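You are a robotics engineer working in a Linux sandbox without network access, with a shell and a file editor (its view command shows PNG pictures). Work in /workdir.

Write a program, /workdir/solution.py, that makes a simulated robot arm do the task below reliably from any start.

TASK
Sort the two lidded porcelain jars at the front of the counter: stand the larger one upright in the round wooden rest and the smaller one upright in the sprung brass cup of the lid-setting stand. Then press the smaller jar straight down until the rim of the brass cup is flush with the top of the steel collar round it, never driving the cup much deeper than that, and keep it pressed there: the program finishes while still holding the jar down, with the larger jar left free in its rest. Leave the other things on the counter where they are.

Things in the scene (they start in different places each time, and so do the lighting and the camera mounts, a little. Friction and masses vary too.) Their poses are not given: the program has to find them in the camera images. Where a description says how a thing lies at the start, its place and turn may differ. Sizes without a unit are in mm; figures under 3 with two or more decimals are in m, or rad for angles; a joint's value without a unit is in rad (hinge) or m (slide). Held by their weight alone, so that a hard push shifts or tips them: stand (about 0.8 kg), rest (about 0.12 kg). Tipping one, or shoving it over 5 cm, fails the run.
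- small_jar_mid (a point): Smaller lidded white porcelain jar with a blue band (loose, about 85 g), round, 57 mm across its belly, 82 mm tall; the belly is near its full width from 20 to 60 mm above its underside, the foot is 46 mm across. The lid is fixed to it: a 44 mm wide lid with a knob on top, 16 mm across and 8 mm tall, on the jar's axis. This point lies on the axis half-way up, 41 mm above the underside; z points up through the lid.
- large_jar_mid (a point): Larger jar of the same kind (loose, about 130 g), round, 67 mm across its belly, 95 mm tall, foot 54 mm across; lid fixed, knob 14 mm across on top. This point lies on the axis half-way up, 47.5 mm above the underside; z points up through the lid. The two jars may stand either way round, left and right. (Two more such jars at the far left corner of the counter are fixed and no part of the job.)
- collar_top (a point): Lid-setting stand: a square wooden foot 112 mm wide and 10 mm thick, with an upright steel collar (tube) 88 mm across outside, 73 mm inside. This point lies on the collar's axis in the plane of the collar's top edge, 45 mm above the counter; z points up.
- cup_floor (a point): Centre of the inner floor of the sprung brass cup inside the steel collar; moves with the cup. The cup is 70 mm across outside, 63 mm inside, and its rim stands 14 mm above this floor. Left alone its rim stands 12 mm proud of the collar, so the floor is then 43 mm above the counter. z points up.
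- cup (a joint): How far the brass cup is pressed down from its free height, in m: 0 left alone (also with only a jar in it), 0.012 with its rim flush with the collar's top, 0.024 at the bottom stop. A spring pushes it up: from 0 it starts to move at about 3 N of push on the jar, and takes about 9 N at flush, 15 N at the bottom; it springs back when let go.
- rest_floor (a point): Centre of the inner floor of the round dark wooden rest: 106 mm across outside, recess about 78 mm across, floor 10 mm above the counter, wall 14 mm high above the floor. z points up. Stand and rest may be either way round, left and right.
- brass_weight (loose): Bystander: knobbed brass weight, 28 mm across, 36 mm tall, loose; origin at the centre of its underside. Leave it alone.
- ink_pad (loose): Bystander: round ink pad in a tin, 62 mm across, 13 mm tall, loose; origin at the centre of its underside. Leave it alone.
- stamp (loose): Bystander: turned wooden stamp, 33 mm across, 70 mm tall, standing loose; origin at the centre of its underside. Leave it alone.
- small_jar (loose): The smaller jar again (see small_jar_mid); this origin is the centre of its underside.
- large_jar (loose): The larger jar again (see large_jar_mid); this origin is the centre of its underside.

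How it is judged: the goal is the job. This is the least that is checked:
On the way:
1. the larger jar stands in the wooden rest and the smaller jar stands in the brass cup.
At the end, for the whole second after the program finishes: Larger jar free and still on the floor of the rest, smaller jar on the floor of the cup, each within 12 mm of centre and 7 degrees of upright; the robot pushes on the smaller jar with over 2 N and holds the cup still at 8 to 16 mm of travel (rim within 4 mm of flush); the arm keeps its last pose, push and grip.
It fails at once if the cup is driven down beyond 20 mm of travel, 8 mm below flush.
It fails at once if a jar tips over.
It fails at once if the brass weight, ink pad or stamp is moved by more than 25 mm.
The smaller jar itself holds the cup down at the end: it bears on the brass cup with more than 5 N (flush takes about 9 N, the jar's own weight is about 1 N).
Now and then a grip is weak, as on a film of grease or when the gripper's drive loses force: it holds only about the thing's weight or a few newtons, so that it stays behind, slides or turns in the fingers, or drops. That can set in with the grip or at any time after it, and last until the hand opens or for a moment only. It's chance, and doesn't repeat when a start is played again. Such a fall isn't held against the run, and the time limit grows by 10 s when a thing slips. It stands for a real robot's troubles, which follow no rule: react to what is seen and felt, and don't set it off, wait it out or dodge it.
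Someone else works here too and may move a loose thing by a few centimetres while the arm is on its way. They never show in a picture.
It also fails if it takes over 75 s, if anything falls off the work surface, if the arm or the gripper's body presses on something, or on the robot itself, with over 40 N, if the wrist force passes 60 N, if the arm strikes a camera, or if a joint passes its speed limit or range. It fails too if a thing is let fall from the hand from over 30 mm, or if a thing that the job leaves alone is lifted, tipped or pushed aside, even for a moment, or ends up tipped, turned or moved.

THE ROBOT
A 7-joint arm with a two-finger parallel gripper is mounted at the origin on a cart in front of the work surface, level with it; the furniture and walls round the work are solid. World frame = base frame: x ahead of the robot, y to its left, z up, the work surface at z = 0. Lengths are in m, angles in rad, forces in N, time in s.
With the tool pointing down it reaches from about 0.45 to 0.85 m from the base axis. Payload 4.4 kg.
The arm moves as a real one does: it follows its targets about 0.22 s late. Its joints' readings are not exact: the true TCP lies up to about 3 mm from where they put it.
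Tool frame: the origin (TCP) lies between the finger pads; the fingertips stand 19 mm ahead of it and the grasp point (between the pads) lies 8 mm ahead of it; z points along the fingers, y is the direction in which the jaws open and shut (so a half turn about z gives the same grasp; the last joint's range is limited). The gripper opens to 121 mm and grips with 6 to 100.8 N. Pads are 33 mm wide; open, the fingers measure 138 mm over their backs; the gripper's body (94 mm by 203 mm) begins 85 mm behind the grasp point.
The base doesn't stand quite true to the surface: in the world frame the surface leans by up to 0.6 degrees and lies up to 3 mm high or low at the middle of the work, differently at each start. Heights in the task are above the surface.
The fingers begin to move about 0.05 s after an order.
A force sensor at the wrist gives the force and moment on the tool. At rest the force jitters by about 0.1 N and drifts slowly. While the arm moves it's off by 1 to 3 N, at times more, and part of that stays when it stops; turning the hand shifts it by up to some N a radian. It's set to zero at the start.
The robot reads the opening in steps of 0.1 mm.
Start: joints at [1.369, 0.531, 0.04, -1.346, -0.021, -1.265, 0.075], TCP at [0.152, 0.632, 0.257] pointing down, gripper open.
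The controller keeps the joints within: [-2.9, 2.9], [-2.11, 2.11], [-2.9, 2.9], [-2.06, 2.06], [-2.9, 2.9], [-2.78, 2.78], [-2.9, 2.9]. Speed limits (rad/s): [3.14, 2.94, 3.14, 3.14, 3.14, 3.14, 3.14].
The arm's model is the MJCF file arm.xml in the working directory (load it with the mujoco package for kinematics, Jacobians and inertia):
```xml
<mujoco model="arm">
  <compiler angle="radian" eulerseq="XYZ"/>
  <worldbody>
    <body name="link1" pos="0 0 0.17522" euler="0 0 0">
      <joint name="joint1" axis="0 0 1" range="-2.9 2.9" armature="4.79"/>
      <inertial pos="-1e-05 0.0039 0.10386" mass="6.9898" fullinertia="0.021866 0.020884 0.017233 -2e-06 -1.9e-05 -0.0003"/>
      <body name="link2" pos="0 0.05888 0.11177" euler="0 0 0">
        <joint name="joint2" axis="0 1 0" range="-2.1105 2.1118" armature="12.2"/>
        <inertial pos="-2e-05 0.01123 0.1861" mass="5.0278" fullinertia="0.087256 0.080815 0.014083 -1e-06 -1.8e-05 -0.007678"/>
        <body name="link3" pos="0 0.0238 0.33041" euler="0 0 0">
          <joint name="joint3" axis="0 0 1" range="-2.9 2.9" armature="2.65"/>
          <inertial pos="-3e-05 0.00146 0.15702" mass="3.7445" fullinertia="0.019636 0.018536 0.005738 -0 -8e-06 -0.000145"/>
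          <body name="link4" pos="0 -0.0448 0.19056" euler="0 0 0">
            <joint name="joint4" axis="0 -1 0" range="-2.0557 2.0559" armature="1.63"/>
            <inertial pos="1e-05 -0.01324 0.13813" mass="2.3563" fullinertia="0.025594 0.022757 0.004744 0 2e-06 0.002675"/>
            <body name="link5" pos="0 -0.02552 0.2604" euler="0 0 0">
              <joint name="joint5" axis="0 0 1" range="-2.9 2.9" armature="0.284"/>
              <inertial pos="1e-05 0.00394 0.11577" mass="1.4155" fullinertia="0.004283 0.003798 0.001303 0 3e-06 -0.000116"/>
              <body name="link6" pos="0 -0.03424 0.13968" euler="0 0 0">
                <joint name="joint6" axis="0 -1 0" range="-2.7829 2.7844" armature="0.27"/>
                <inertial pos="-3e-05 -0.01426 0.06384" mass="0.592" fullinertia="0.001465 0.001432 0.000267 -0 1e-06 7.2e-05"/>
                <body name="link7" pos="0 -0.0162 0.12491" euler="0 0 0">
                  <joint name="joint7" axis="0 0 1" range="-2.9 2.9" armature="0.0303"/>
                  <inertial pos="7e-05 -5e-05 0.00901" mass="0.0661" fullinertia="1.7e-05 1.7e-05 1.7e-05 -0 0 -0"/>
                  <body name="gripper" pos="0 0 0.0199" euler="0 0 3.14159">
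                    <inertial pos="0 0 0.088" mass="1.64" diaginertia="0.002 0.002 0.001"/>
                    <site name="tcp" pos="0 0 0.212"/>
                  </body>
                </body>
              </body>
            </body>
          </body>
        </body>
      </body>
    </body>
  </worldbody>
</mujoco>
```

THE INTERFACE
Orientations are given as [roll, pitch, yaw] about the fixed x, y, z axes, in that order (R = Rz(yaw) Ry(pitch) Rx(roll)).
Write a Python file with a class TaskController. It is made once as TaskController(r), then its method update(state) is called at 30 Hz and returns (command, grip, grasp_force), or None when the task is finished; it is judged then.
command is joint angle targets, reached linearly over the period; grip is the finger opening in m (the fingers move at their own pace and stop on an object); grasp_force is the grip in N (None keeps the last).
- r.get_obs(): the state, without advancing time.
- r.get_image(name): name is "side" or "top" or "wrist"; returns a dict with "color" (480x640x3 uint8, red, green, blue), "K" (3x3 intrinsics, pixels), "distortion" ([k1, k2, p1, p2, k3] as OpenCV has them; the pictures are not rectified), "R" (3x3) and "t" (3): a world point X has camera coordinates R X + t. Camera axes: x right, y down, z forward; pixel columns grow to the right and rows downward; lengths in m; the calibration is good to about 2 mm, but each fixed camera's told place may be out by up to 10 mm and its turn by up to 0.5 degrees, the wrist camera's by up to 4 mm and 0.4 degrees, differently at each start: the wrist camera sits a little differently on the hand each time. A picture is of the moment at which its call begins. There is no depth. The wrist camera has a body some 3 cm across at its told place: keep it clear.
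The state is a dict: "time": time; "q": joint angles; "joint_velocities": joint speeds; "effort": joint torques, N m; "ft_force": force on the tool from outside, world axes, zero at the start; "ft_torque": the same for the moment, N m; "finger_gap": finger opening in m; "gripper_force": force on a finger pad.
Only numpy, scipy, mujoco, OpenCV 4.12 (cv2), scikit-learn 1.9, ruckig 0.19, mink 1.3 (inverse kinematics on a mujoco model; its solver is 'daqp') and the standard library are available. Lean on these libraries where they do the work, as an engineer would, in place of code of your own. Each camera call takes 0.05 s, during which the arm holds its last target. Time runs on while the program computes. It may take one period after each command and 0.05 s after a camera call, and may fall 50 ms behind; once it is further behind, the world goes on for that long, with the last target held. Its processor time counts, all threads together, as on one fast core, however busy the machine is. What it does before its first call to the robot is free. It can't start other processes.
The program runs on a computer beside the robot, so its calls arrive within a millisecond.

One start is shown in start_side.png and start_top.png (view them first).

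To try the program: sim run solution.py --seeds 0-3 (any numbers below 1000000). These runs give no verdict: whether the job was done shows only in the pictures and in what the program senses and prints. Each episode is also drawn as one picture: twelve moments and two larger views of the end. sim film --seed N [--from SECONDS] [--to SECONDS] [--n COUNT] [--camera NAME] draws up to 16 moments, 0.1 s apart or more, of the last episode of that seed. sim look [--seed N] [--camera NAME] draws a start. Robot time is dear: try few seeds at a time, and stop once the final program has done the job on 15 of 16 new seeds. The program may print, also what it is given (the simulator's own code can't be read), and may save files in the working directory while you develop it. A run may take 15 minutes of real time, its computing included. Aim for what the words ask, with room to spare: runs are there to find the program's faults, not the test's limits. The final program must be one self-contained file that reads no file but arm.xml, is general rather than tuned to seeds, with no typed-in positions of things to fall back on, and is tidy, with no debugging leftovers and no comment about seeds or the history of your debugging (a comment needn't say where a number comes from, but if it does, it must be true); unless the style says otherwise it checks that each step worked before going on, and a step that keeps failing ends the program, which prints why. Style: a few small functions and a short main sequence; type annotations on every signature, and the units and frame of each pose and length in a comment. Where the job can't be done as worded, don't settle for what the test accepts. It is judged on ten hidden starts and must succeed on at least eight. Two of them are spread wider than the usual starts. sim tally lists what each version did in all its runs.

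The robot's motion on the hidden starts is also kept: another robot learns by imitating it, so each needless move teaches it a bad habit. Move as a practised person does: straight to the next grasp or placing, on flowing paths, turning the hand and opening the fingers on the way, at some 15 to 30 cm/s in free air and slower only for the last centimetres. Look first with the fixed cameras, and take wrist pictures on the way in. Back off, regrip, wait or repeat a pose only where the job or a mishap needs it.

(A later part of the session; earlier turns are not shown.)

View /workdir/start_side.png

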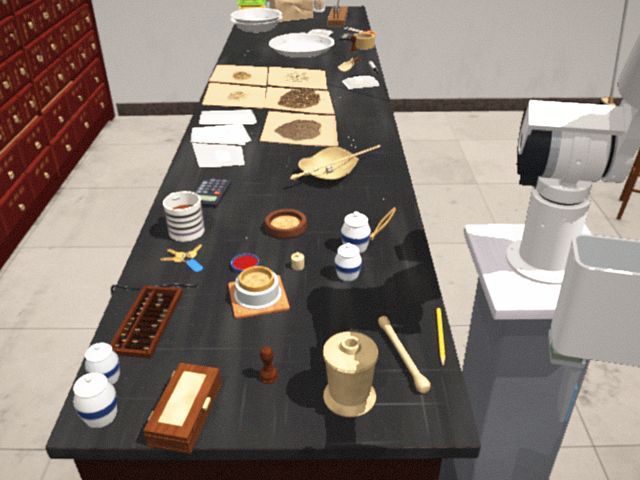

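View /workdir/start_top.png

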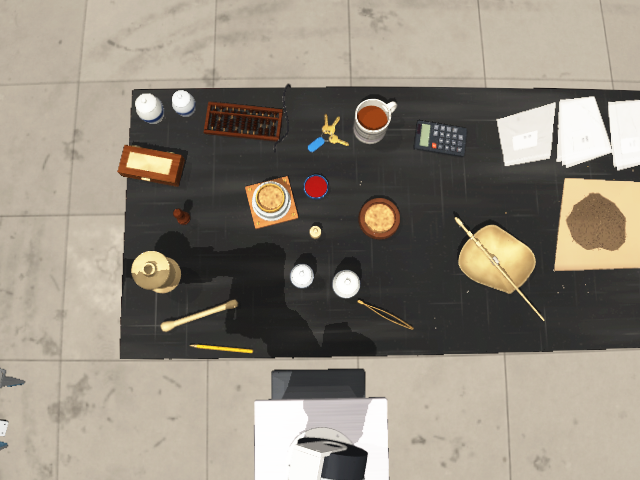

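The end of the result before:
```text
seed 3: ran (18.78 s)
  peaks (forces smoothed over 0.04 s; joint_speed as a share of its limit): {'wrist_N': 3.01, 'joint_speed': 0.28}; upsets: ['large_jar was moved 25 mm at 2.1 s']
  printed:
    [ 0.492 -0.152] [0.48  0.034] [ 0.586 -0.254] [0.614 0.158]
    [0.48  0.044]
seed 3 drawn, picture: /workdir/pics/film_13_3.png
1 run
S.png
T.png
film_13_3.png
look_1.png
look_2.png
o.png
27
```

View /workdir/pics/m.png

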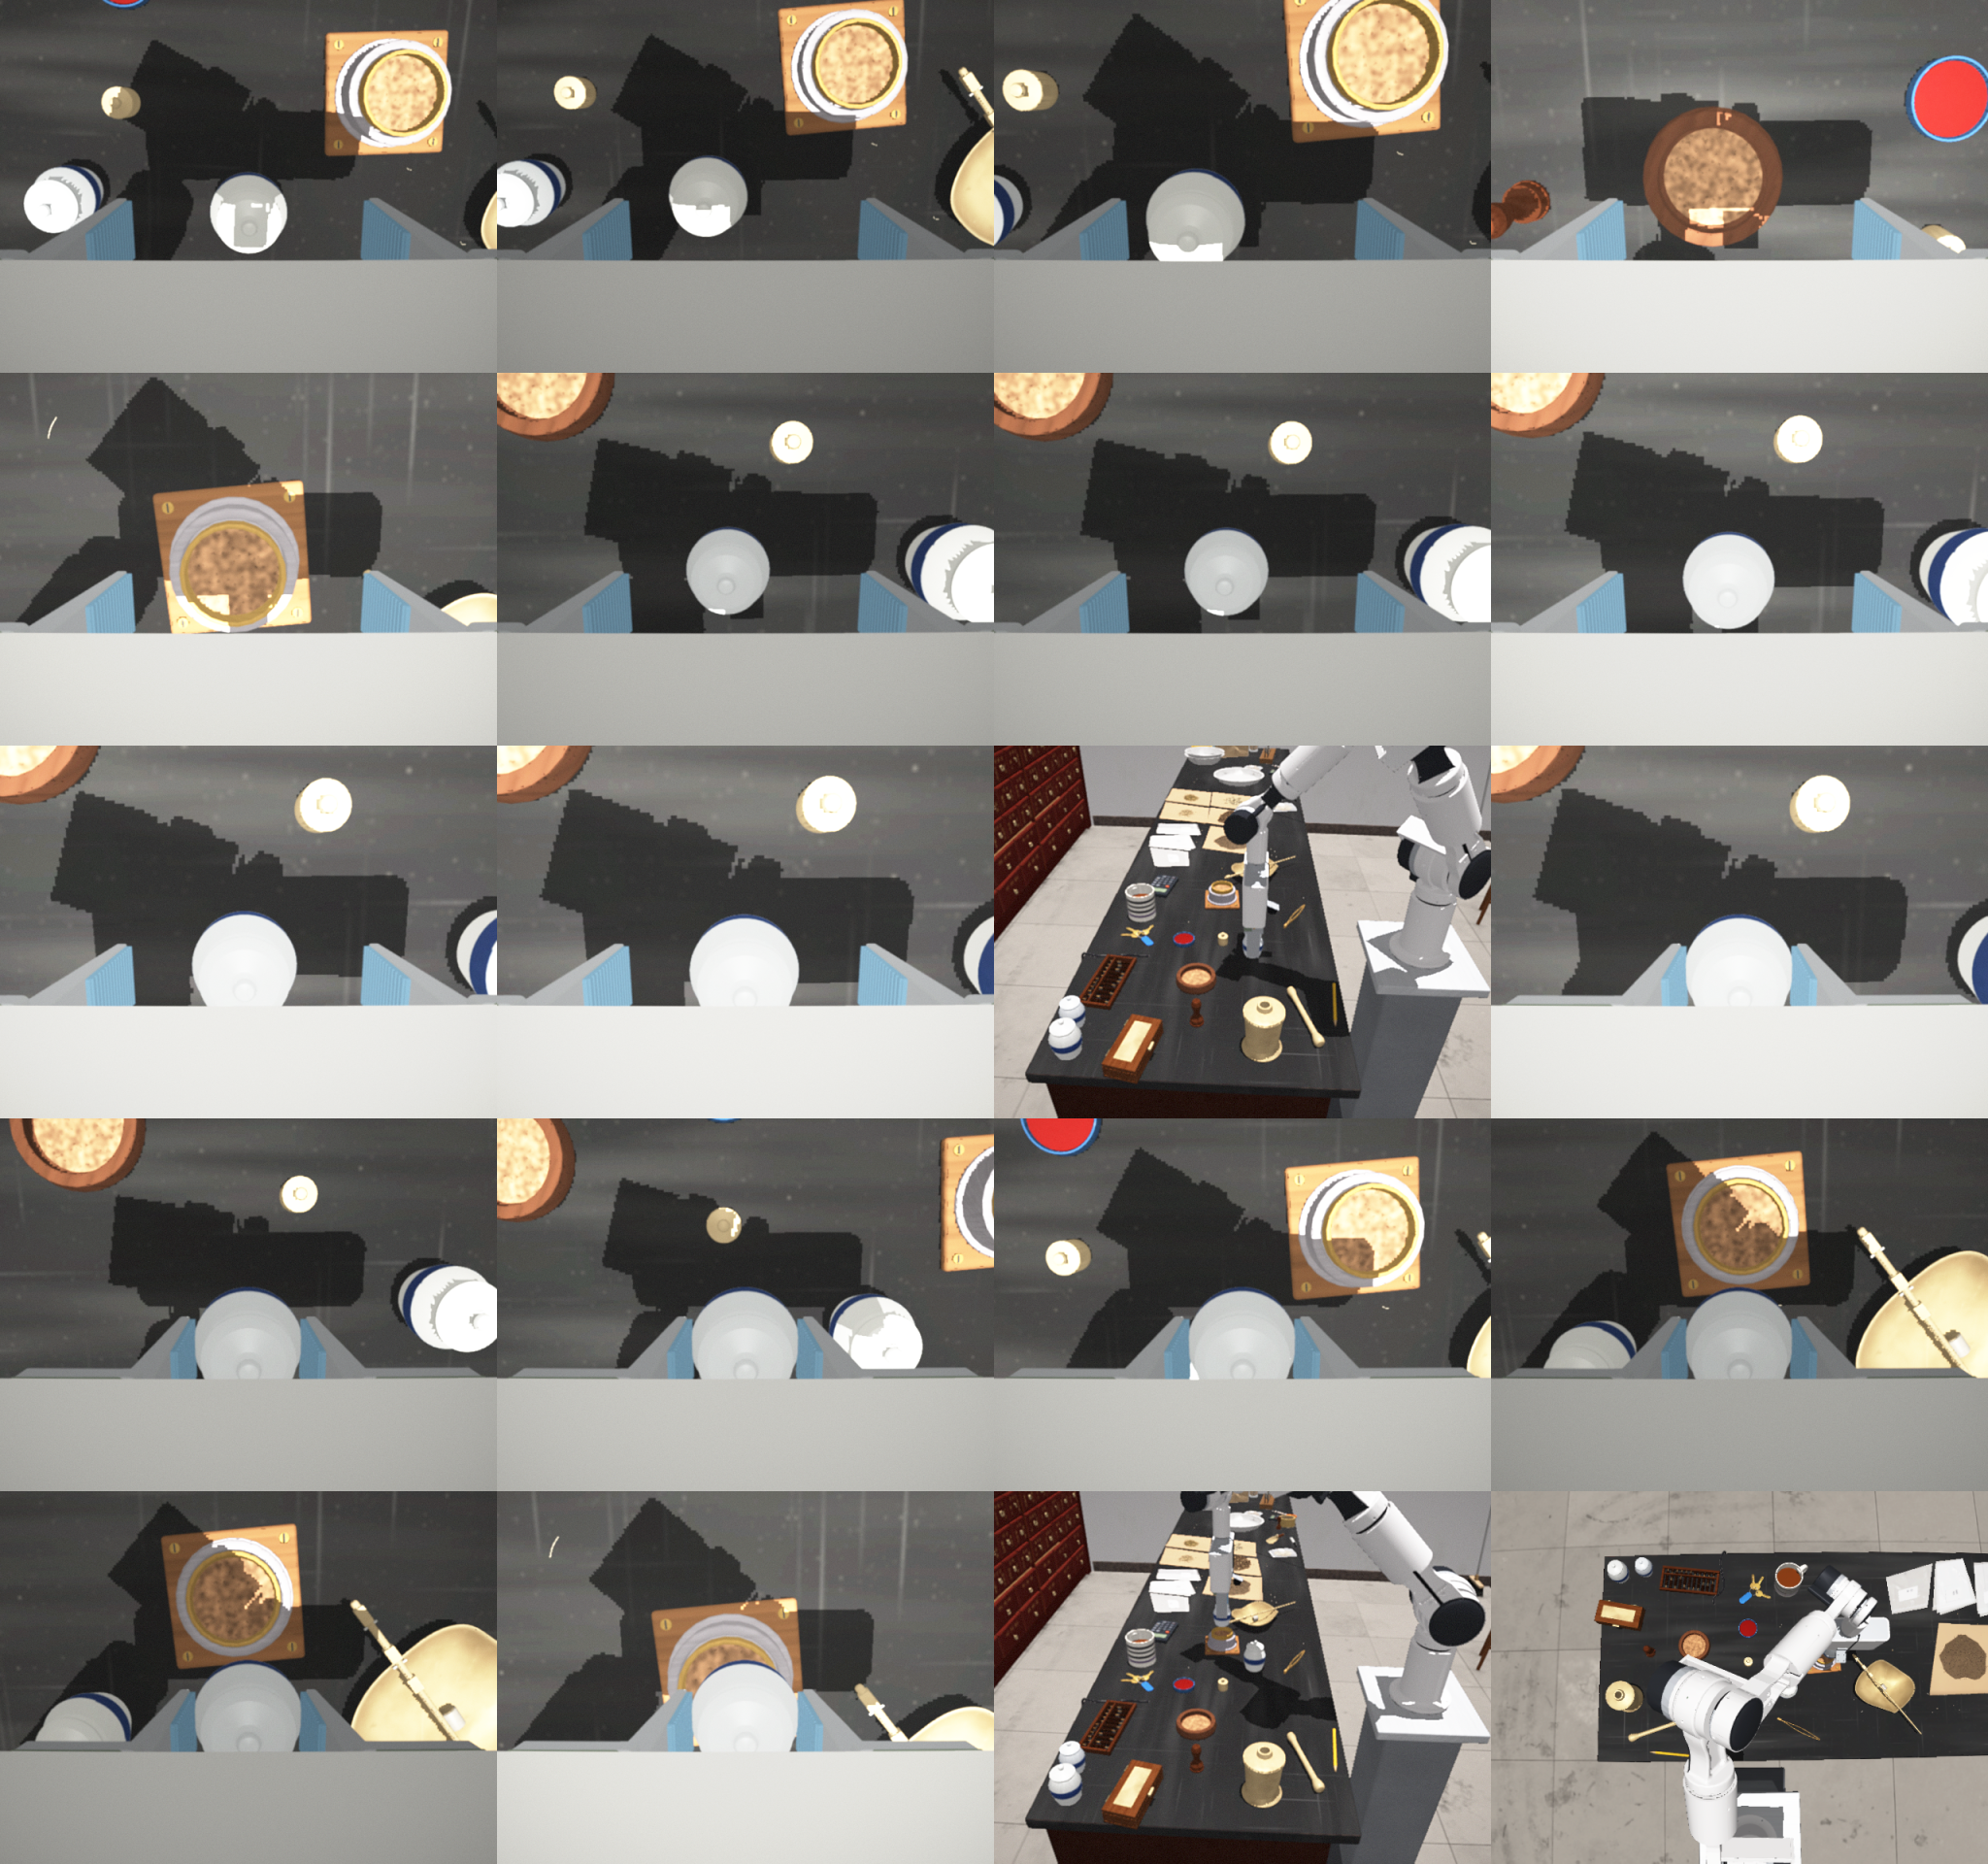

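```bash
cd /workdir; cat > dev/lg.py <<'E'
import numpy as np, pickle, glob, cv2,sys,mujoco
np.set_printoptions(precision=4,suppress=True,linewidth=200)
log,pics=pickle.load(open(sorted(glob.glob('data/ex_*'))[-1],'rb'))
m=mujoco.MjModel.from_xml_path('arm.xml');d=mujoco.MjData(m)
def fk(q):
    d.qpos[:]=q;mujoco.mj_kinematics(m,d);return d.site_xpos[0].copy()
for i,(st,q,g) in enumerate(log):
    if i%6==0 or 11<st['time']<12.2: print(f"{st['time']:.3f}",fk(q),(fk(st['q'])-fk(q))*1000//.1/10,st['ft_force'].round(2),g,round(st['finger_gap'],4),round(st['gripper_force'],2))
a=np.hstack([pics[18]['color'][180:360,170:470],pics[-3]['color'][180:360,170:470]])
b=np.hstack([pics[11]['color'][180:360,70:370],pics[11]['color'][180:360,300:600]])
c=np.hstack([pics[-4]['color'][30:210,170:470],pics[10]['color'][130:310,150:450]])
cv2.imwrite('pics/z.png',cv2.resize(np.vstack([a,b,c])[...,::-1],None,fx=3,fy=3,interpolation=cv2.INTER_CUBIC))
E
python dev/lg.py
```

View /workdir/pics/film_13_3.png

View /workdir/pics/z.png

```text
0.000 [0.1518 0.632  0.257 ] [-0.1  0.   0. ] [0. 0. 0.] 0.121 0.1212 0.0
0.250 [0.159  0.6292 0.2566] [-7.3  2.7  0.4] [-0.37  0.11 -0.14] 0.121 0.121 0.0
0.500 [0.1933 0.6146 0.2546] [-32.3  14.    1.6] [-0.48 -0.74 -0.15] 0.121 0.121 0.0
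0.700 [0.2453 0.5876 0.2514] [-57.7  29.5   3.3] [-0.7   0.81  0.  ] 0.121 0.121 0.0
0.950 [0.3336 0.5258 0.2455] [-86.2  60.6   5.8] [-2.28  1.78 -0.23] 0.121 0.121 0.0
1.150 [0.4098 0.4497 0.2395] [-89.6  87.2   6.9] [-0.3   0.92 -0.43] 0.121 0.121 0.0
1.400 [0.49   0.3251 0.2309] [-80.7 125.4   8.3] [-0.19  1.35 -0.67] 0.121 0.121 0.0
1.650 [0.5361 0.185  0.222 ] [-44.1 136.5   8.9] [ 1.18 -2.69  0.27] 0.121 0.121 0.0
1.850 [0.5459 0.0785 0.2154] [-15.6 135.    8.4] [ 1.27 -2.37 -0.14] 0.121 0.121 0.0
2.100 [ 0.5342 -0.0302  0.2085] [ 12.1 112.6   8.2] [-0.17  0.65  0.27] 0.121 0.121 0.0
2.300 [ 0.5173 -0.0913  0.2044] [20.9 80.2  6.4] [ 1.66 -2.61 -0.4 ] 0.121 0.121 0.0
2.550 [ 0.4998 -0.1354  0.2012] [18.9 47.4  4.3] [-0.38 -1.72 -0.06] 0.121 0.121 0.0
2.800 [ 0.4926 -0.1508  0.2001] [ 8.2 17.1  2. ] [-0.22 -2.57 -0.62] 0.121 0.121 0.0
3.000 [ 0.492 -0.152  0.2  ] [2.7 5.5 0.5] [-0.3 -1.6 -0.5] 0.121 0.121 0.0
3.200 [ 0.492 -0.152  0.2  ] [0.7 1.6 0. ] [ 0.25 -1.13 -0.27] 0.121 0.121 0.0
3.400 [ 0.492 -0.152  0.2  ] [0.3 0.7 0. ] [ 0.11 -1.23 -0.47] 0.121 0.121 0.0
3.650 [ 0.492  -0.152   0.1913] [0.1 0.2 8.7] [ 0.06 -1.27 -0.02] 0.121 0.121 0.0
3.850 [ 0.492  -0.152   0.1558] [ 0.5 -0.1 35.5] [-0.17 -1.36  0.86] 0.121 0.121 0.0
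4.050 [ 0.492  -0.152   0.1277] [ 0.3  0.2 33.7] [-0.07 -1.34  0.08] 0.121 0.121 0.0
4.250 [ 0.492 -0.152  0.125] [-0.7  0.   9. ] [ 0.2  -1.17 -1.3 ] 0.121 0.121 0.0
4.450 [ 0.492 -0.152  0.125] [-0.1 -0.2  1.9] [-0.09 -1.2  -0.14] 0.121 0.121 0.0
4.650 [ 0.492 -0.152  0.125] [ 0.2 -0.1  0.8] [-0.   -1.   -0.07] 0.121 0.121 0.0
4.900 [ 0.5006 -0.1414  0.125 ] [ -8.6 -10.6   0.2] [-0.29 -1.11 -0.06] 0.121 0.121 0.0
5.100 [ 0.5344 -0.093   0.125 ] [-34.3 -49.5   0. ] [-1.09 -3.24 -0.36] 0.121 0.121 0.0
5.300 [ 0.5775 -0.0055  0.125 ] [-47.4 -95.7   0.2] [-0.11 -2.93 -0.88] 0.121 0.121 0.0
5.500 [0.6048 0.0897 0.125 ] [ -33.7 -113.7    0.1] [ 0.43 -2.13 -0.64] 0.121 0.121 0.0
5.700 [0.6131 0.1477 0.125 ] [-12.5 -80.7  -0.4] [0.39 1.03 0.48] 0.121 0.121 0.0
5.900 [0.614 0.158 0.125] [ -2.6 -26.1  -0.9] [-0.4   1.22 -0.37] 0.121 0.121 0.0
6.100 [0.614 0.158 0.125] [-0.7 -4.9 -0.5] [ 0.26 -0.68 -0.29] 0.121 0.121 0.0
6.300 [0.614 0.158 0.125] [ 0.  -2.1  0.2] [ 0.18 -1.36 -0.03] 0.121 0.121 0.0
6.550 [0.6149 0.1545 0.125 ] [-0.8  2.5  0.1] [ 0.06 -1.11 -0.27] 0.121 0.121 0.0
6.750 [0.6224 0.1226 0.125 ] [-7.6 32.   0. ] [ 0.15  0.49 -0.08] 0.121 0.121 0.0
6.950 [0.6332 0.0501 0.125 ] [-11.6  76.7   0. ] [-0.14  0.89 -0.73] 0.121 0.121 0.0
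7.150 [ 0.6344 -0.05    0.125 ] [ -2.2 112.4   0. ] [ 1.54  0.49 -1.53] 0.121 0.121 0.0
7.350 [ 0.6198 -0.1491  0.125 ] [ 15.8 118.4   0. ] [ 0.42 -0.7  -0.11] 0.121 0.121 0.0
7.550 [ 0.5992 -0.2199  0.125 ] [25.  91.3 -0.1] [ 0.93 -2.44 -1.12] 0.121 0.121 0.0
7.750 [ 0.5874 -0.2507  0.125 ] [17.1 46.6 -0.1] [-0.4  -2.55 -0.28] 0.121 0.121 0.0
7.950 [ 0.586 -0.254  0.125] [ 4.3 11.1 -0.1] [-0.68 -2.36  0.07] 0.121 0.121 0.0
8.150 [ 0.586 -0.254  0.125] [1.  2.5 0. ] [ 0.05 -1.39 -0.43] 0.121 0.121 0.0
8.350 [ 0.586 -0.254  0.125] [0.6 1.4 0. ] [ 0.31 -1.16 -0.46] 0.121 0.121 0.0
8.600 [ 0.5853 -0.2444  0.125 ] [ 0.9 -9.   0. ] [ 0.04 -1.28 -0.5 ] 0.121 0.121 0.0
8.800 [ 0.5783 -0.1903  0.125 ] [  6.3 -54.4  -1. ] [-0.02 -2.9  -0.41] 0.121 0.121 0.0
9.000 [ 0.5548 -0.1019  0.125 ] [ 24.  -96.5  -0.8] [ 1.5  -3.36 -0.44] 0.121 0.121 0.0
9.200 [ 0.5171 -0.0207  0.125 ] [ 43.  -97.2  -0.2] [ 1.03 -1.2  -0.06] 0.121 0.121 0.0
9.400 [0.4875 0.0242 0.125 ] [ 39.4 -61.1   0.5] [-0.25  0.06  0.28] 0.121 0.121 0.0
9.600 [0.48  0.034 0.125] [ 16.2 -19.8   0.7] [-0.79  0.09  0.24] 0.121 0.121 0.0
9.800 [0.48  0.034 0.125] [ 3.4 -3.   0.4] [-0.32 -0.53 -0.15] 0.121 0.121 0.0
10.000 [0.48  0.034 0.125] [ 0.8 -1.3 -0.3] [ 0.04 -1.17 -0.38] 0.121 0.121 0.0
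10.250 [0.48   0.0341 0.1241] [ 0.1 -0.8  0.7] [ 0.08 -1.28 -0.45] 0.121 0.121 0.0
10.450 [0.48   0.0359 0.1122] [ 0.3 -2.1 12. ] [-0.18 -1.35  0.17] 0.121 0.121 0.0
10.700 [0.48   0.0402 0.082 ] [ 0.5 -3.9 28.9] [ 0.45 -1.31  0.54] 0.121 0.121 0.0
10.950 [0.48   0.0435 0.0592] [-0.5 -3.3 22.5] [-0.06 -1.06 -0.61] 0.121 0.121 0.0
11.017 [0.48   0.0439 0.0569] [-0.2 -2.5 18.2] [ 0.31 -1.17 -0.21] 0.121 0.121 0.0
11.050 [0.48   0.0439 0.0564] [-0.1 -2.1 15.5] [ 0.03 -0.88 -0.25] 0.121 0.121 0.0
11.083 [0.48   0.044  0.0561] [-0.2 -1.7 12.8] [ 0.32 -0.6  -1.23] 0.121 0.121 0.0
11.117 [0.48  0.044 0.056] [-0.3 -1.4 10.1] [ 0.42 -0.84 -1.  ] 0.121 0.121 0.0
11.200 [0.48  0.044 0.056] [-0.4 -0.8  5.1] [ 0.2  -0.68 -0.76] 0.121 0.121 0.0
11.233 [0.48  0.044 0.056] [-0.4 -0.7  3.8] [-0.16 -1.26 -0.52] 0.121 0.121 0.0
11.267 [0.48  0.044 0.056] [-0.4 -0.5  2.8] [-0.18 -1.12 -1.  ] 0.121 0.121 0.0
11.300 [0.48  0.044 0.056] [-0.3 -0.4  2.1] [ 0.01 -1.29 -1.  ] 0.121 0.121 0.0
11.333 [0.48  0.044 0.056] [-0.2 -0.3  1.7] [ 0.11 -1.04 -0.65] 0.121 0.121 0.0
11.367 [0.48  0.044 0.056] [-0.1 -0.1  1.3] [ 0.13 -0.89 -0.19] 0.121 0.121 0.0
11.400 [0.48  0.044 0.056] [ 0.  -0.1  1.1] [ 0.17 -1.03 -0.53] 0.121 0.121 0.0
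11.433 [0.48  0.044 0.056] [0.1 0.  1. ] [ 0.08 -1.05 -0.39] 0.121 0.121 0.0
11.467 [0.48  0.044 0.056] [0.1 0.1 0.8] [-0.1  -0.95 -0.46] 0.121 0.121 0.0
11.500 [0.48  0.044 0.056] [0.2 0.1 0.7] [-0.06 -0.95 -0.5 ] 0.121 0.121 0.0
11.533 [0.48  0.044 0.056] [0.2 0.1 0.6] [-0.15 -1.01 -0.43] 0.121 0.121 0.0
11.567 [0.48  0.044 0.056] [0.2 0.1 0.5] [-0.19 -1.   -0.37] 0.121 0.121 0.0
11.600 [0.48  0.044 0.056] [0.1 0.1 0.5] [-0.04 -1.28 -0.45] 0.121 0.121 0.0
11.633 [0.48  0.044 0.056] [0.1 0.1 0.4] [-0.07 -1.07 -0.2 ] 0 0.121 0.0
11.767 [0.48  0.044 0.056] [0.  0.1 0.2] [-0.04 -1.28 -0.37] 0 0.121 0.0
11.800 [0.48  0.044 0.056] [0.  0.1 0.1] [-0.11 -1.06 -0.42] 0 0.1204 0.0
11.833 [0.48  0.044 0.056] [0.  0.1 0.1] [-0.09 -1.22 -0.4 ] 0 0.1175 0.0
11.867 [0.48  0.044 0.056] [0.  0.1 0.1] [ 0.06 -1.26 -0.47] 0 0.1132 0.0
11.900 [0.48  0.044 0.056] [0. 0. 0.] [-0.03 -1.22 -0.43] 0 0.1084 0.0
11.933 [0.48  0.044 0.056] [0. 0. 0.] [ 0.25 -1.16 -0.48] 0 0.1031 0.0
11.967 [0.48  0.044 0.056] [ 0.  -0.1  0. ] [ 0.01 -1.19 -0.36] 0 0.0978 0.0
12.000 [0.48  0.044 0.056] [ 0.  -0.1  0. ] [ 0.2  -1.03 -0.32] 0 0.0924 0.0
12.033 [0.48  0.044 0.056] [ 0.  -0.1  0. ] [ 0.05 -1.14 -0.4 ] 0 0.0868 0.0
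12.067 [0.48  0.044 0.056] [ 0.  -0.1  0. ] [ 0.01 -1.18 -0.44] 0 0.0814 0.0
12.100 [0.48  0.044 0.056] [ 0.  -0.1  0. ] [-0.09 -1.19 -0.25] 0 0.0759 0.0
12.133 [0.48  0.044 0.056] [ 0.  -0.1  0. ] [ 0.08 -1.04 -0.39] 0 0.0705 0.0
12.167 [0.48  0.044 0.056] [ 0.  -0.1  0. ] [ 0.17 -1.27 -0.46] 0 0.0649 0.0
12.300 [0.48  0.044 0.056] [ 0.  -0.1  0. ] [-0.02 -1.08 -0.36] 0 0.0549 25.0
12.500 [0.48  0.044 0.056] [ 0.  -0.1  0. ] [ 0.  -1.1 -0.2] 0 0.0549 25.0
12.700 [0.48  0.044 0.056] [ 0.  -0.1  0. ] [-0.1  -1.13 -0.3 ] 0 0.0549 25.0
12.900 [0.48  0.044 0.056] [ 0.  -0.1  0. ] [ 0.08 -0.98 -0.39] 0 0.0549 25.0
13.150 [0.48   0.044  0.0678] [  0.   -0.1 -11.8] [ 0.04 -0.84 -2.03] 0 0.0549 25.0
13.350 [0.48   0.044  0.1024] [ -1.3  -0.5 -36.2] [ 0.02 -1.58 -1.71] 0 0.0549 25.0
13.550 [0.48   0.044  0.1432] [ -0.2   0.4 -46.4] [-0.43 -1.47 -2.46] 0 0.0549 25.0
13.750 [0.48  0.044 0.167] [  0.5   0.9 -32.1] [-0.34 -1.75  0.1 ] 0 0.0549 25.0
13.950 [0.48  0.044 0.17 ] [ 0.6  0.7 -9.3] [-0.01 -1.01 -0.31] 0 0.0549 25.0
14.150 [0.4836 0.0366 0.17  ] [-3.7  7.3 -2.2] [-0.3  -1.03 -1.17] 0 0.0549 25.0
14.400 [ 0.5017 -0.0067  0.17  ] [-16.5  40.    0. ] [ 0.07 -1.09 -1.16] 0 0.0549 25.0
14.600 [ 0.5199 -0.0703  0.17  ] [-20.6  71.2   0.3] [ 0.04 -0.46 -1.23] 0 0.0549 25.0
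14.850 [ 0.531  -0.1633  0.17  ] [-11.3  93.8   0. ] [-1.11  0.45 -0.85] 0 0.0549 25.0
15.050 [ 0.5295 -0.222   0.17  ] [ 0.8 76.6  0. ] [-0.14 -2.62 -1.34] 0 0.0549 25.0
15.300 [ 0.5262 -0.2526  0.17  ] [ 3.1 35.8 -0.4] [-0.01 -2.79 -1.18] 0 0.0549 25.0
15.550 [ 0.526 -0.254  0.17 ] [-0.1  4.8 -0.4] [ 0.25 -1.84 -1.62] 0 0.0549 25.0
15.750 [ 0.526 -0.254  0.17 ] [0.2 1.5 0.2] [ 0.55 -1.12 -1.13] 0 0.0549 25.0
16.000 [ 0.5268 -0.254   0.1695] [-0.6  0.6  0.6] [ 0.47 -1.22 -1.15] 0 0.0549 25.0
16.200 [ 0.5371 -0.2543  0.1635] [-9.9  0.4  6.1] [-0.21 -1.05 -0.92] 0 0.0549 25.0
16.400 [ 0.5578 -0.2546  0.1514] [-21.5   0.1  13.1] [-0.93 -1.44 -0.78] 0 0.0549 25.0
16.600 [ 0.5774 -0.2543  0.14  ] [-23.1  -0.5  13.4] [-0.35 -0.81 -1.23] 0 0.0549 25.0
16.800 [ 0.5857 -0.254   0.1352] [-12.8  -0.4   6.7] [ 0.83 -0.89 -2.05] 0 0.0549 25.0
17.000 [ 0.586 -0.254  0.135] [-3.2 -0.1  1.2] [ 0.52 -1.06 -1.34] 0 0.0549 25.0
17.200 [ 0.586 -0.254  0.135] [-0.6  0.   0.6] [ 0.38 -0.76 -1.08] 0 0.0549 25.0
```

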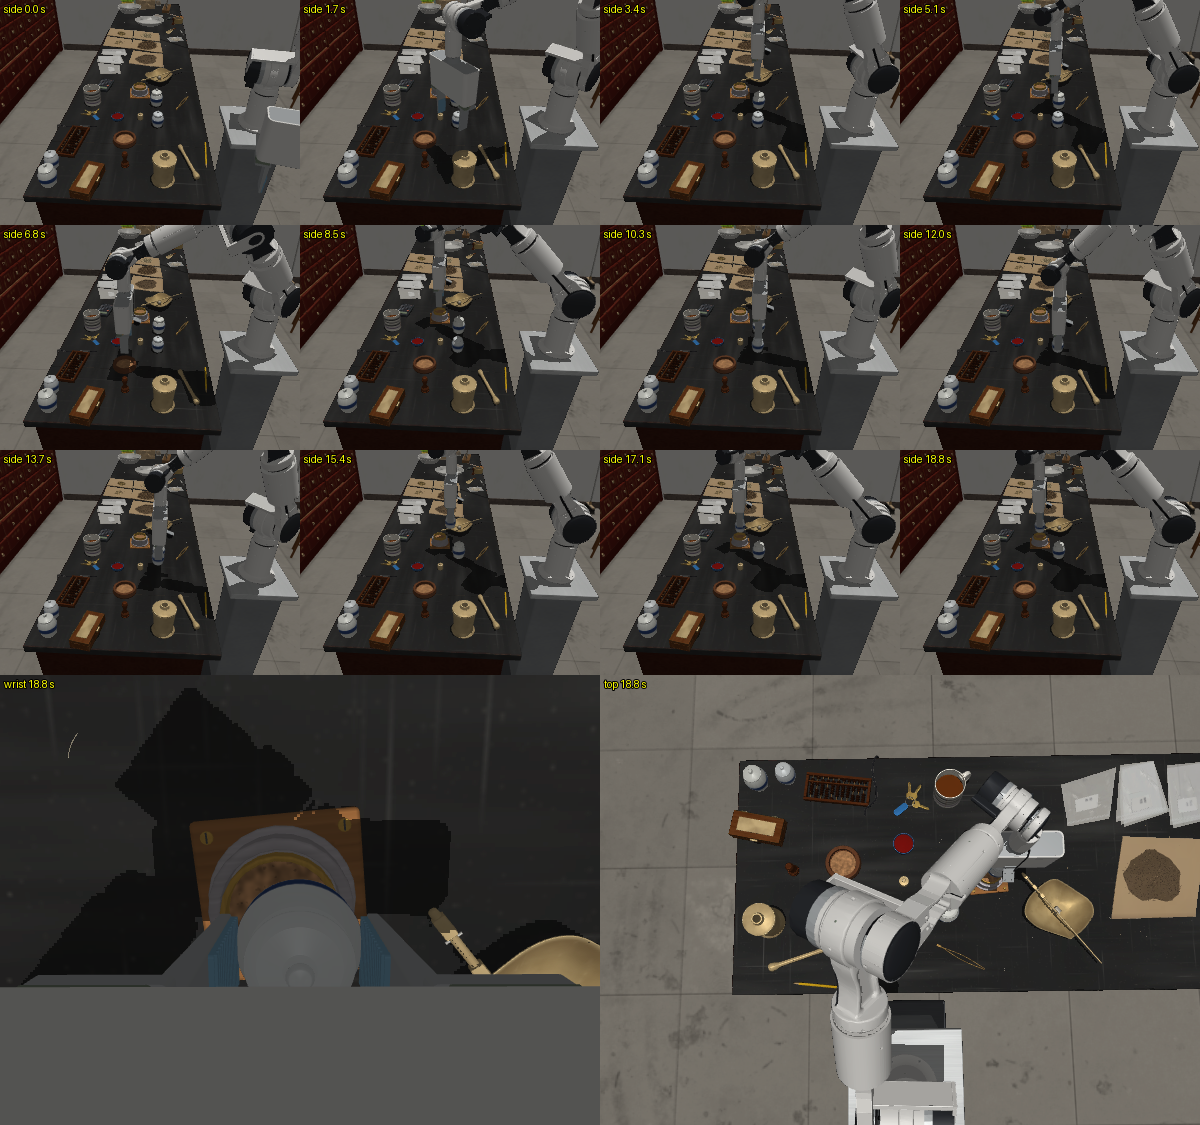

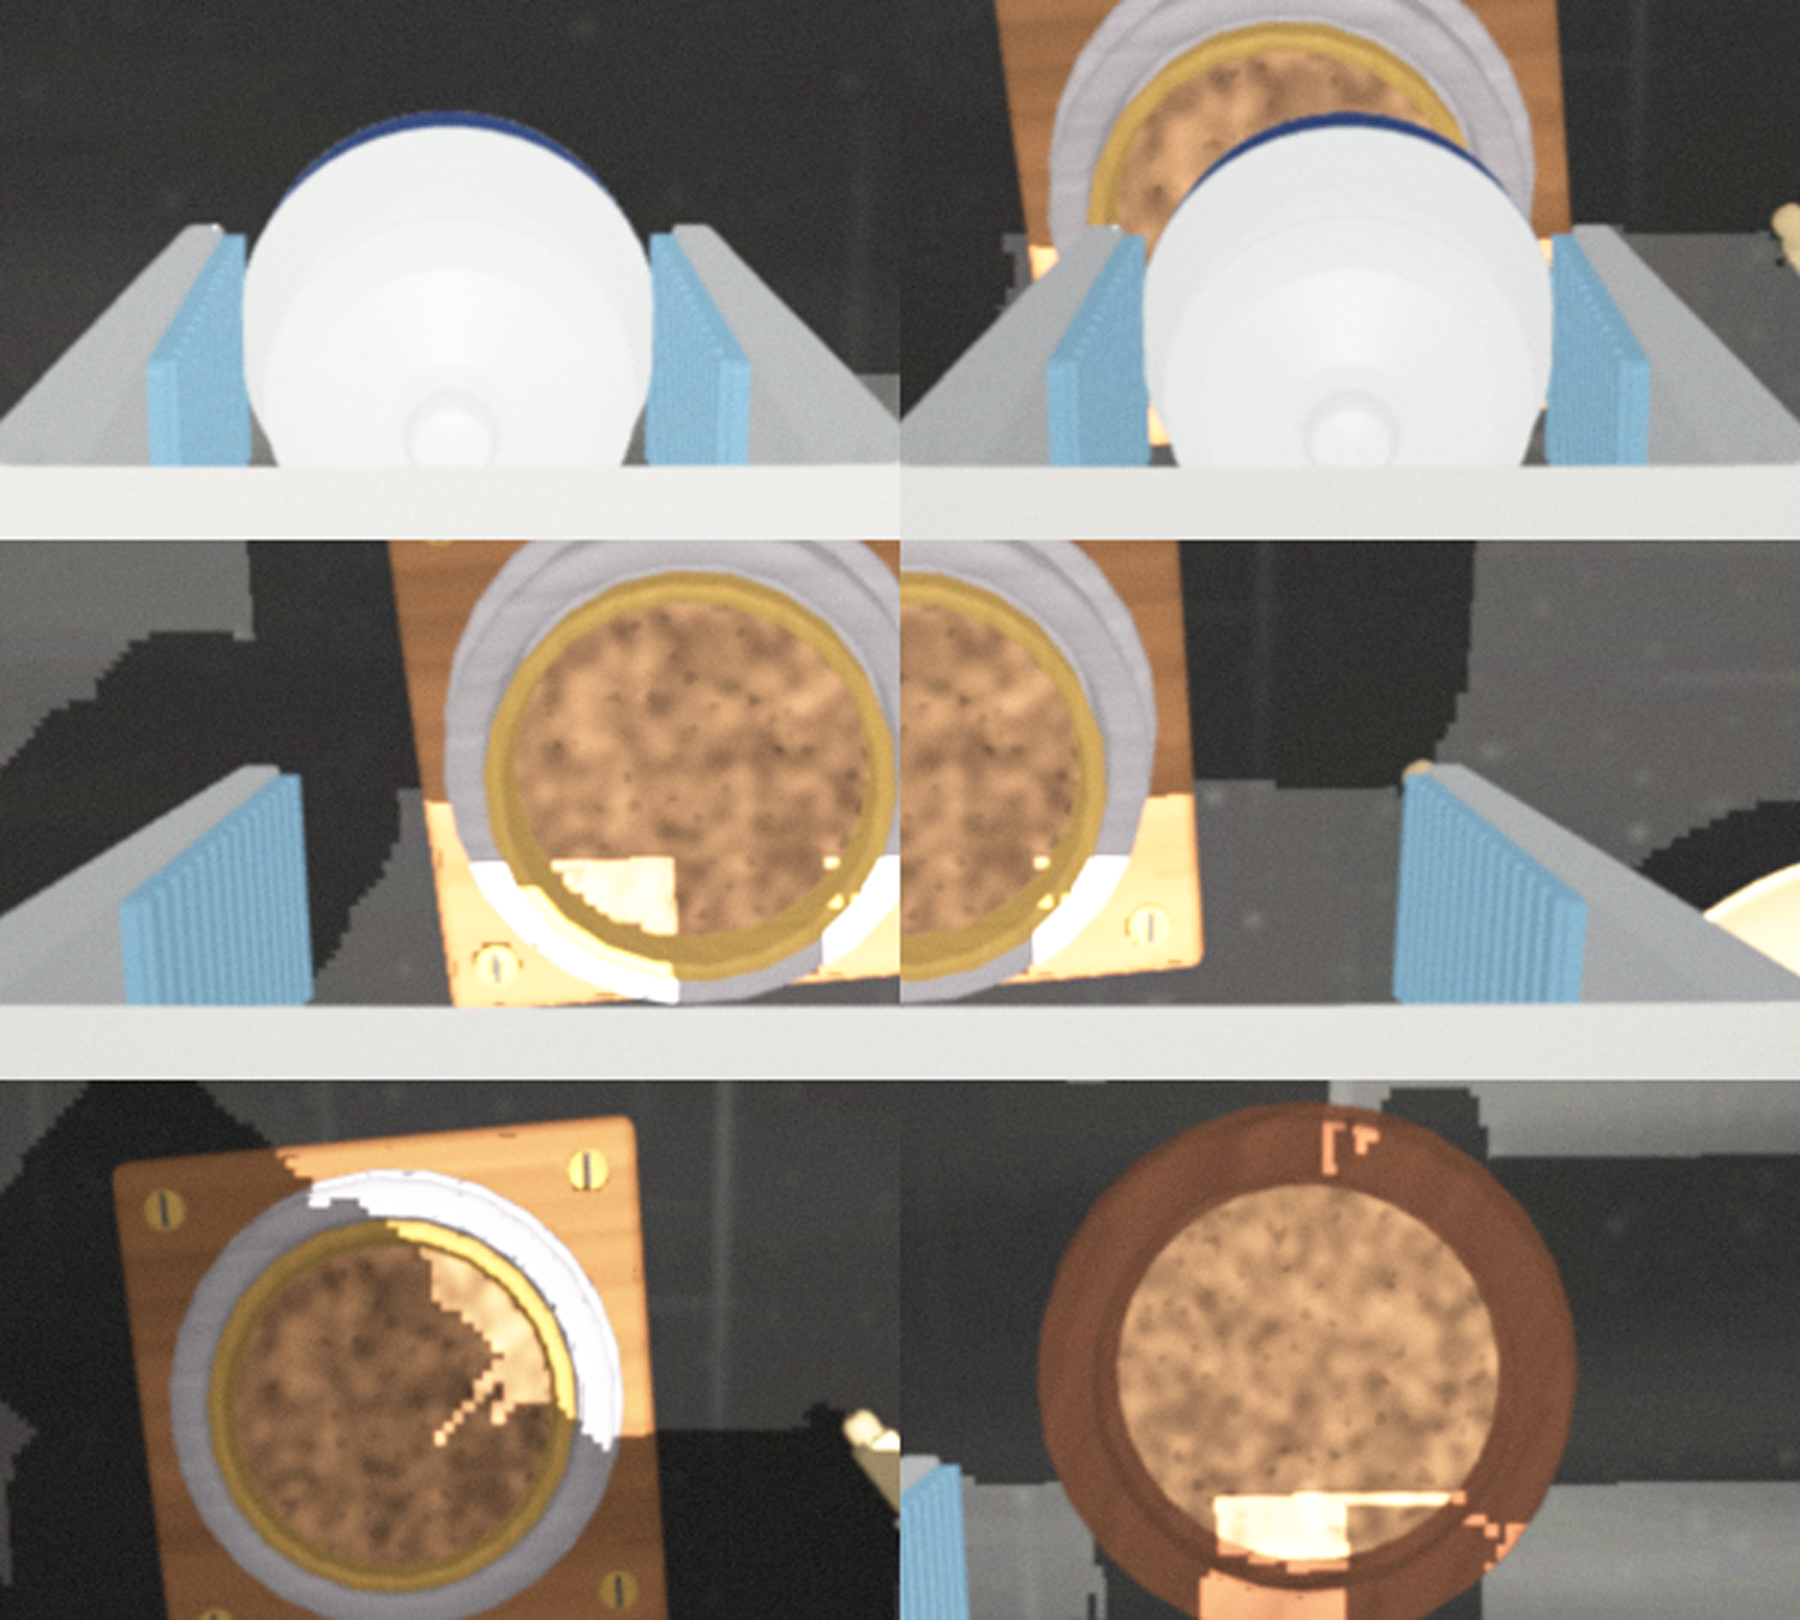

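```bash
cd /workdir; cat > dev/pads.py <<'E'
import numpy as np, pickle, glob, cv2
np.set_printoptions(precision=2,suppress=True,linewidth=200)
L=[]
for f in sorted(glob.glob('data/cap_*.pkl')):
    D=pickle.load(open(f,'rb'));w=D['wrist'];c=cv2.GaussianBlur(w['color'],(3,3),0).astype('f')
    b=(c[...,2]-c[...,0])/(c[...,2]+c[...,0]+20)
    m=(b>.12).astype('u1'); m=cv2.morphologyEx(m,cv2.MORPH_CLOSE,np.ones((3,3)))
    n,l,st,ce=cv2.connectedComponentsWithStats(m)
    k=np.argsort(-st[1:,4])[:3]+1
    print(sorted(map(list,st[k[:2]].astype(object))),st[k[2:],4],w['color'][400,320],w['color'][310,150],w['color'][310,490])
    L.append(np.hstack([w['color'][240:365,95:195],w['color'][240:365,450:550]]))
cv2.imwrite('pics/z.png',cv2.resize(np.vstack([np.hstack(L[i:i+3]) for i in range(0,12,3)])[...,::-1],None,fx=3,fy=3,interpolation=cv2.INTER_CUBIC))
import mujoco
m=mujoco.MjModel.from_xml_path('arm.xml');d=mujoco.MjData(m);d.qpos[:]=D['obs']['q'];mujoco.mj_kinematics(m,d)
R=d.site_xmat[0].reshape(3,3);p=d.site_xpos[0]
for z in (.019,.017,-.019,-.021):
  P=np.array([[.0165,s*.0606,z] for s in(-1,1)])@R.T+p
  print(z,cv2.projectPoints(P,cv2.Rodrigues(w['R'])[0],w['t'],w['K'],w['distortion'])[0].ravel())
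log,pics=pickle.load(open(sorted(glob.glob('data/ex_*'))[-1],'rb'))
a=pics[7]['color'][190:330,0:160];b=pics[12]['color'][170:340,480:640]
s=cv2.resize(D['side']['color'][335:435,55:135],None,fx=8,fy=8,interpolation=cv2.INTER_CUBIC)
cv2.imwrite('pics/y.png',np.hstack([s,cv2.resize(a,(914,800))])[...,::-1])
E
python dev/pads.py
```

View /workdir/pics/z.png

View /workdir/pics/y.png

```text
[[115, 263, 62, 82, 3677], [464, 264, 64, 82, 3828]] [] [156 151 148] [43 62 72] [ 92 126 150]
[[103, 263, 65, 78, 3701], [457, 262, 61, 78, 3460]] [] [121 117 109] [59 79 90] [ 72  95 109]
[[114, 264, 62, 82, 3731], [465, 262, 66, 82, 3940]] [] [132 132 133] [53 76 92] [55 78 93]
[[110, 259, 63, 76, 3526], [464, 258, 65, 76, 3586]] [] [123 121 118] [61 84 97] [56 81 93]
[[115, 255, 61, 68, 2988], [463, 253, 61, 68, 3044]] [] [104 103 102] [60 83 99] [ 74  99 116]
[[116, 250, 61, 65, 2881], [466, 250, 63, 66, 3001]] [] [104  98  97] [63 83 98] [ 72  95 113]
[[111, 261, 64, 79, 3733], [467, 259, 68, 80, 3929]] [] [103 102 100] [51 72 87] [52 74 89]
[[107, 260, 65, 75, 3530], [461, 258, 64, 76, 3449]] [] [89 90 87] [40 57 67] [46 59 71]
[[107, 261, 64, 77, 3606], [461, 261, 63, 78, 3515]] [] [123 115 107] [49 67 74] [63 90 98]
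[[107, 262, 63, 77, 3530], [455, 261, 60, 78, 3373]] [] [121 120 112] [ 71  94 107] [54 74 84]
[[118, 264, 62, 80, 3586], [466, 264, 64, 80, 3719]] [] [185 179 178] [121 165 195] [47 66 82]
[[115, 258, 63, 78, 3500], [468, 257, 66, 79, 3792]] [] [105 103  99] [53 67 80] [54 77 90]
0.019 [172.35 253.93 467.07 253.84]
0.017 [171.02 255.05 468.4  254.96]
-0.019 [142.25 279.26 497.28 279.15]
-0.021 [140.32 280.88 499.22 280.77]
```

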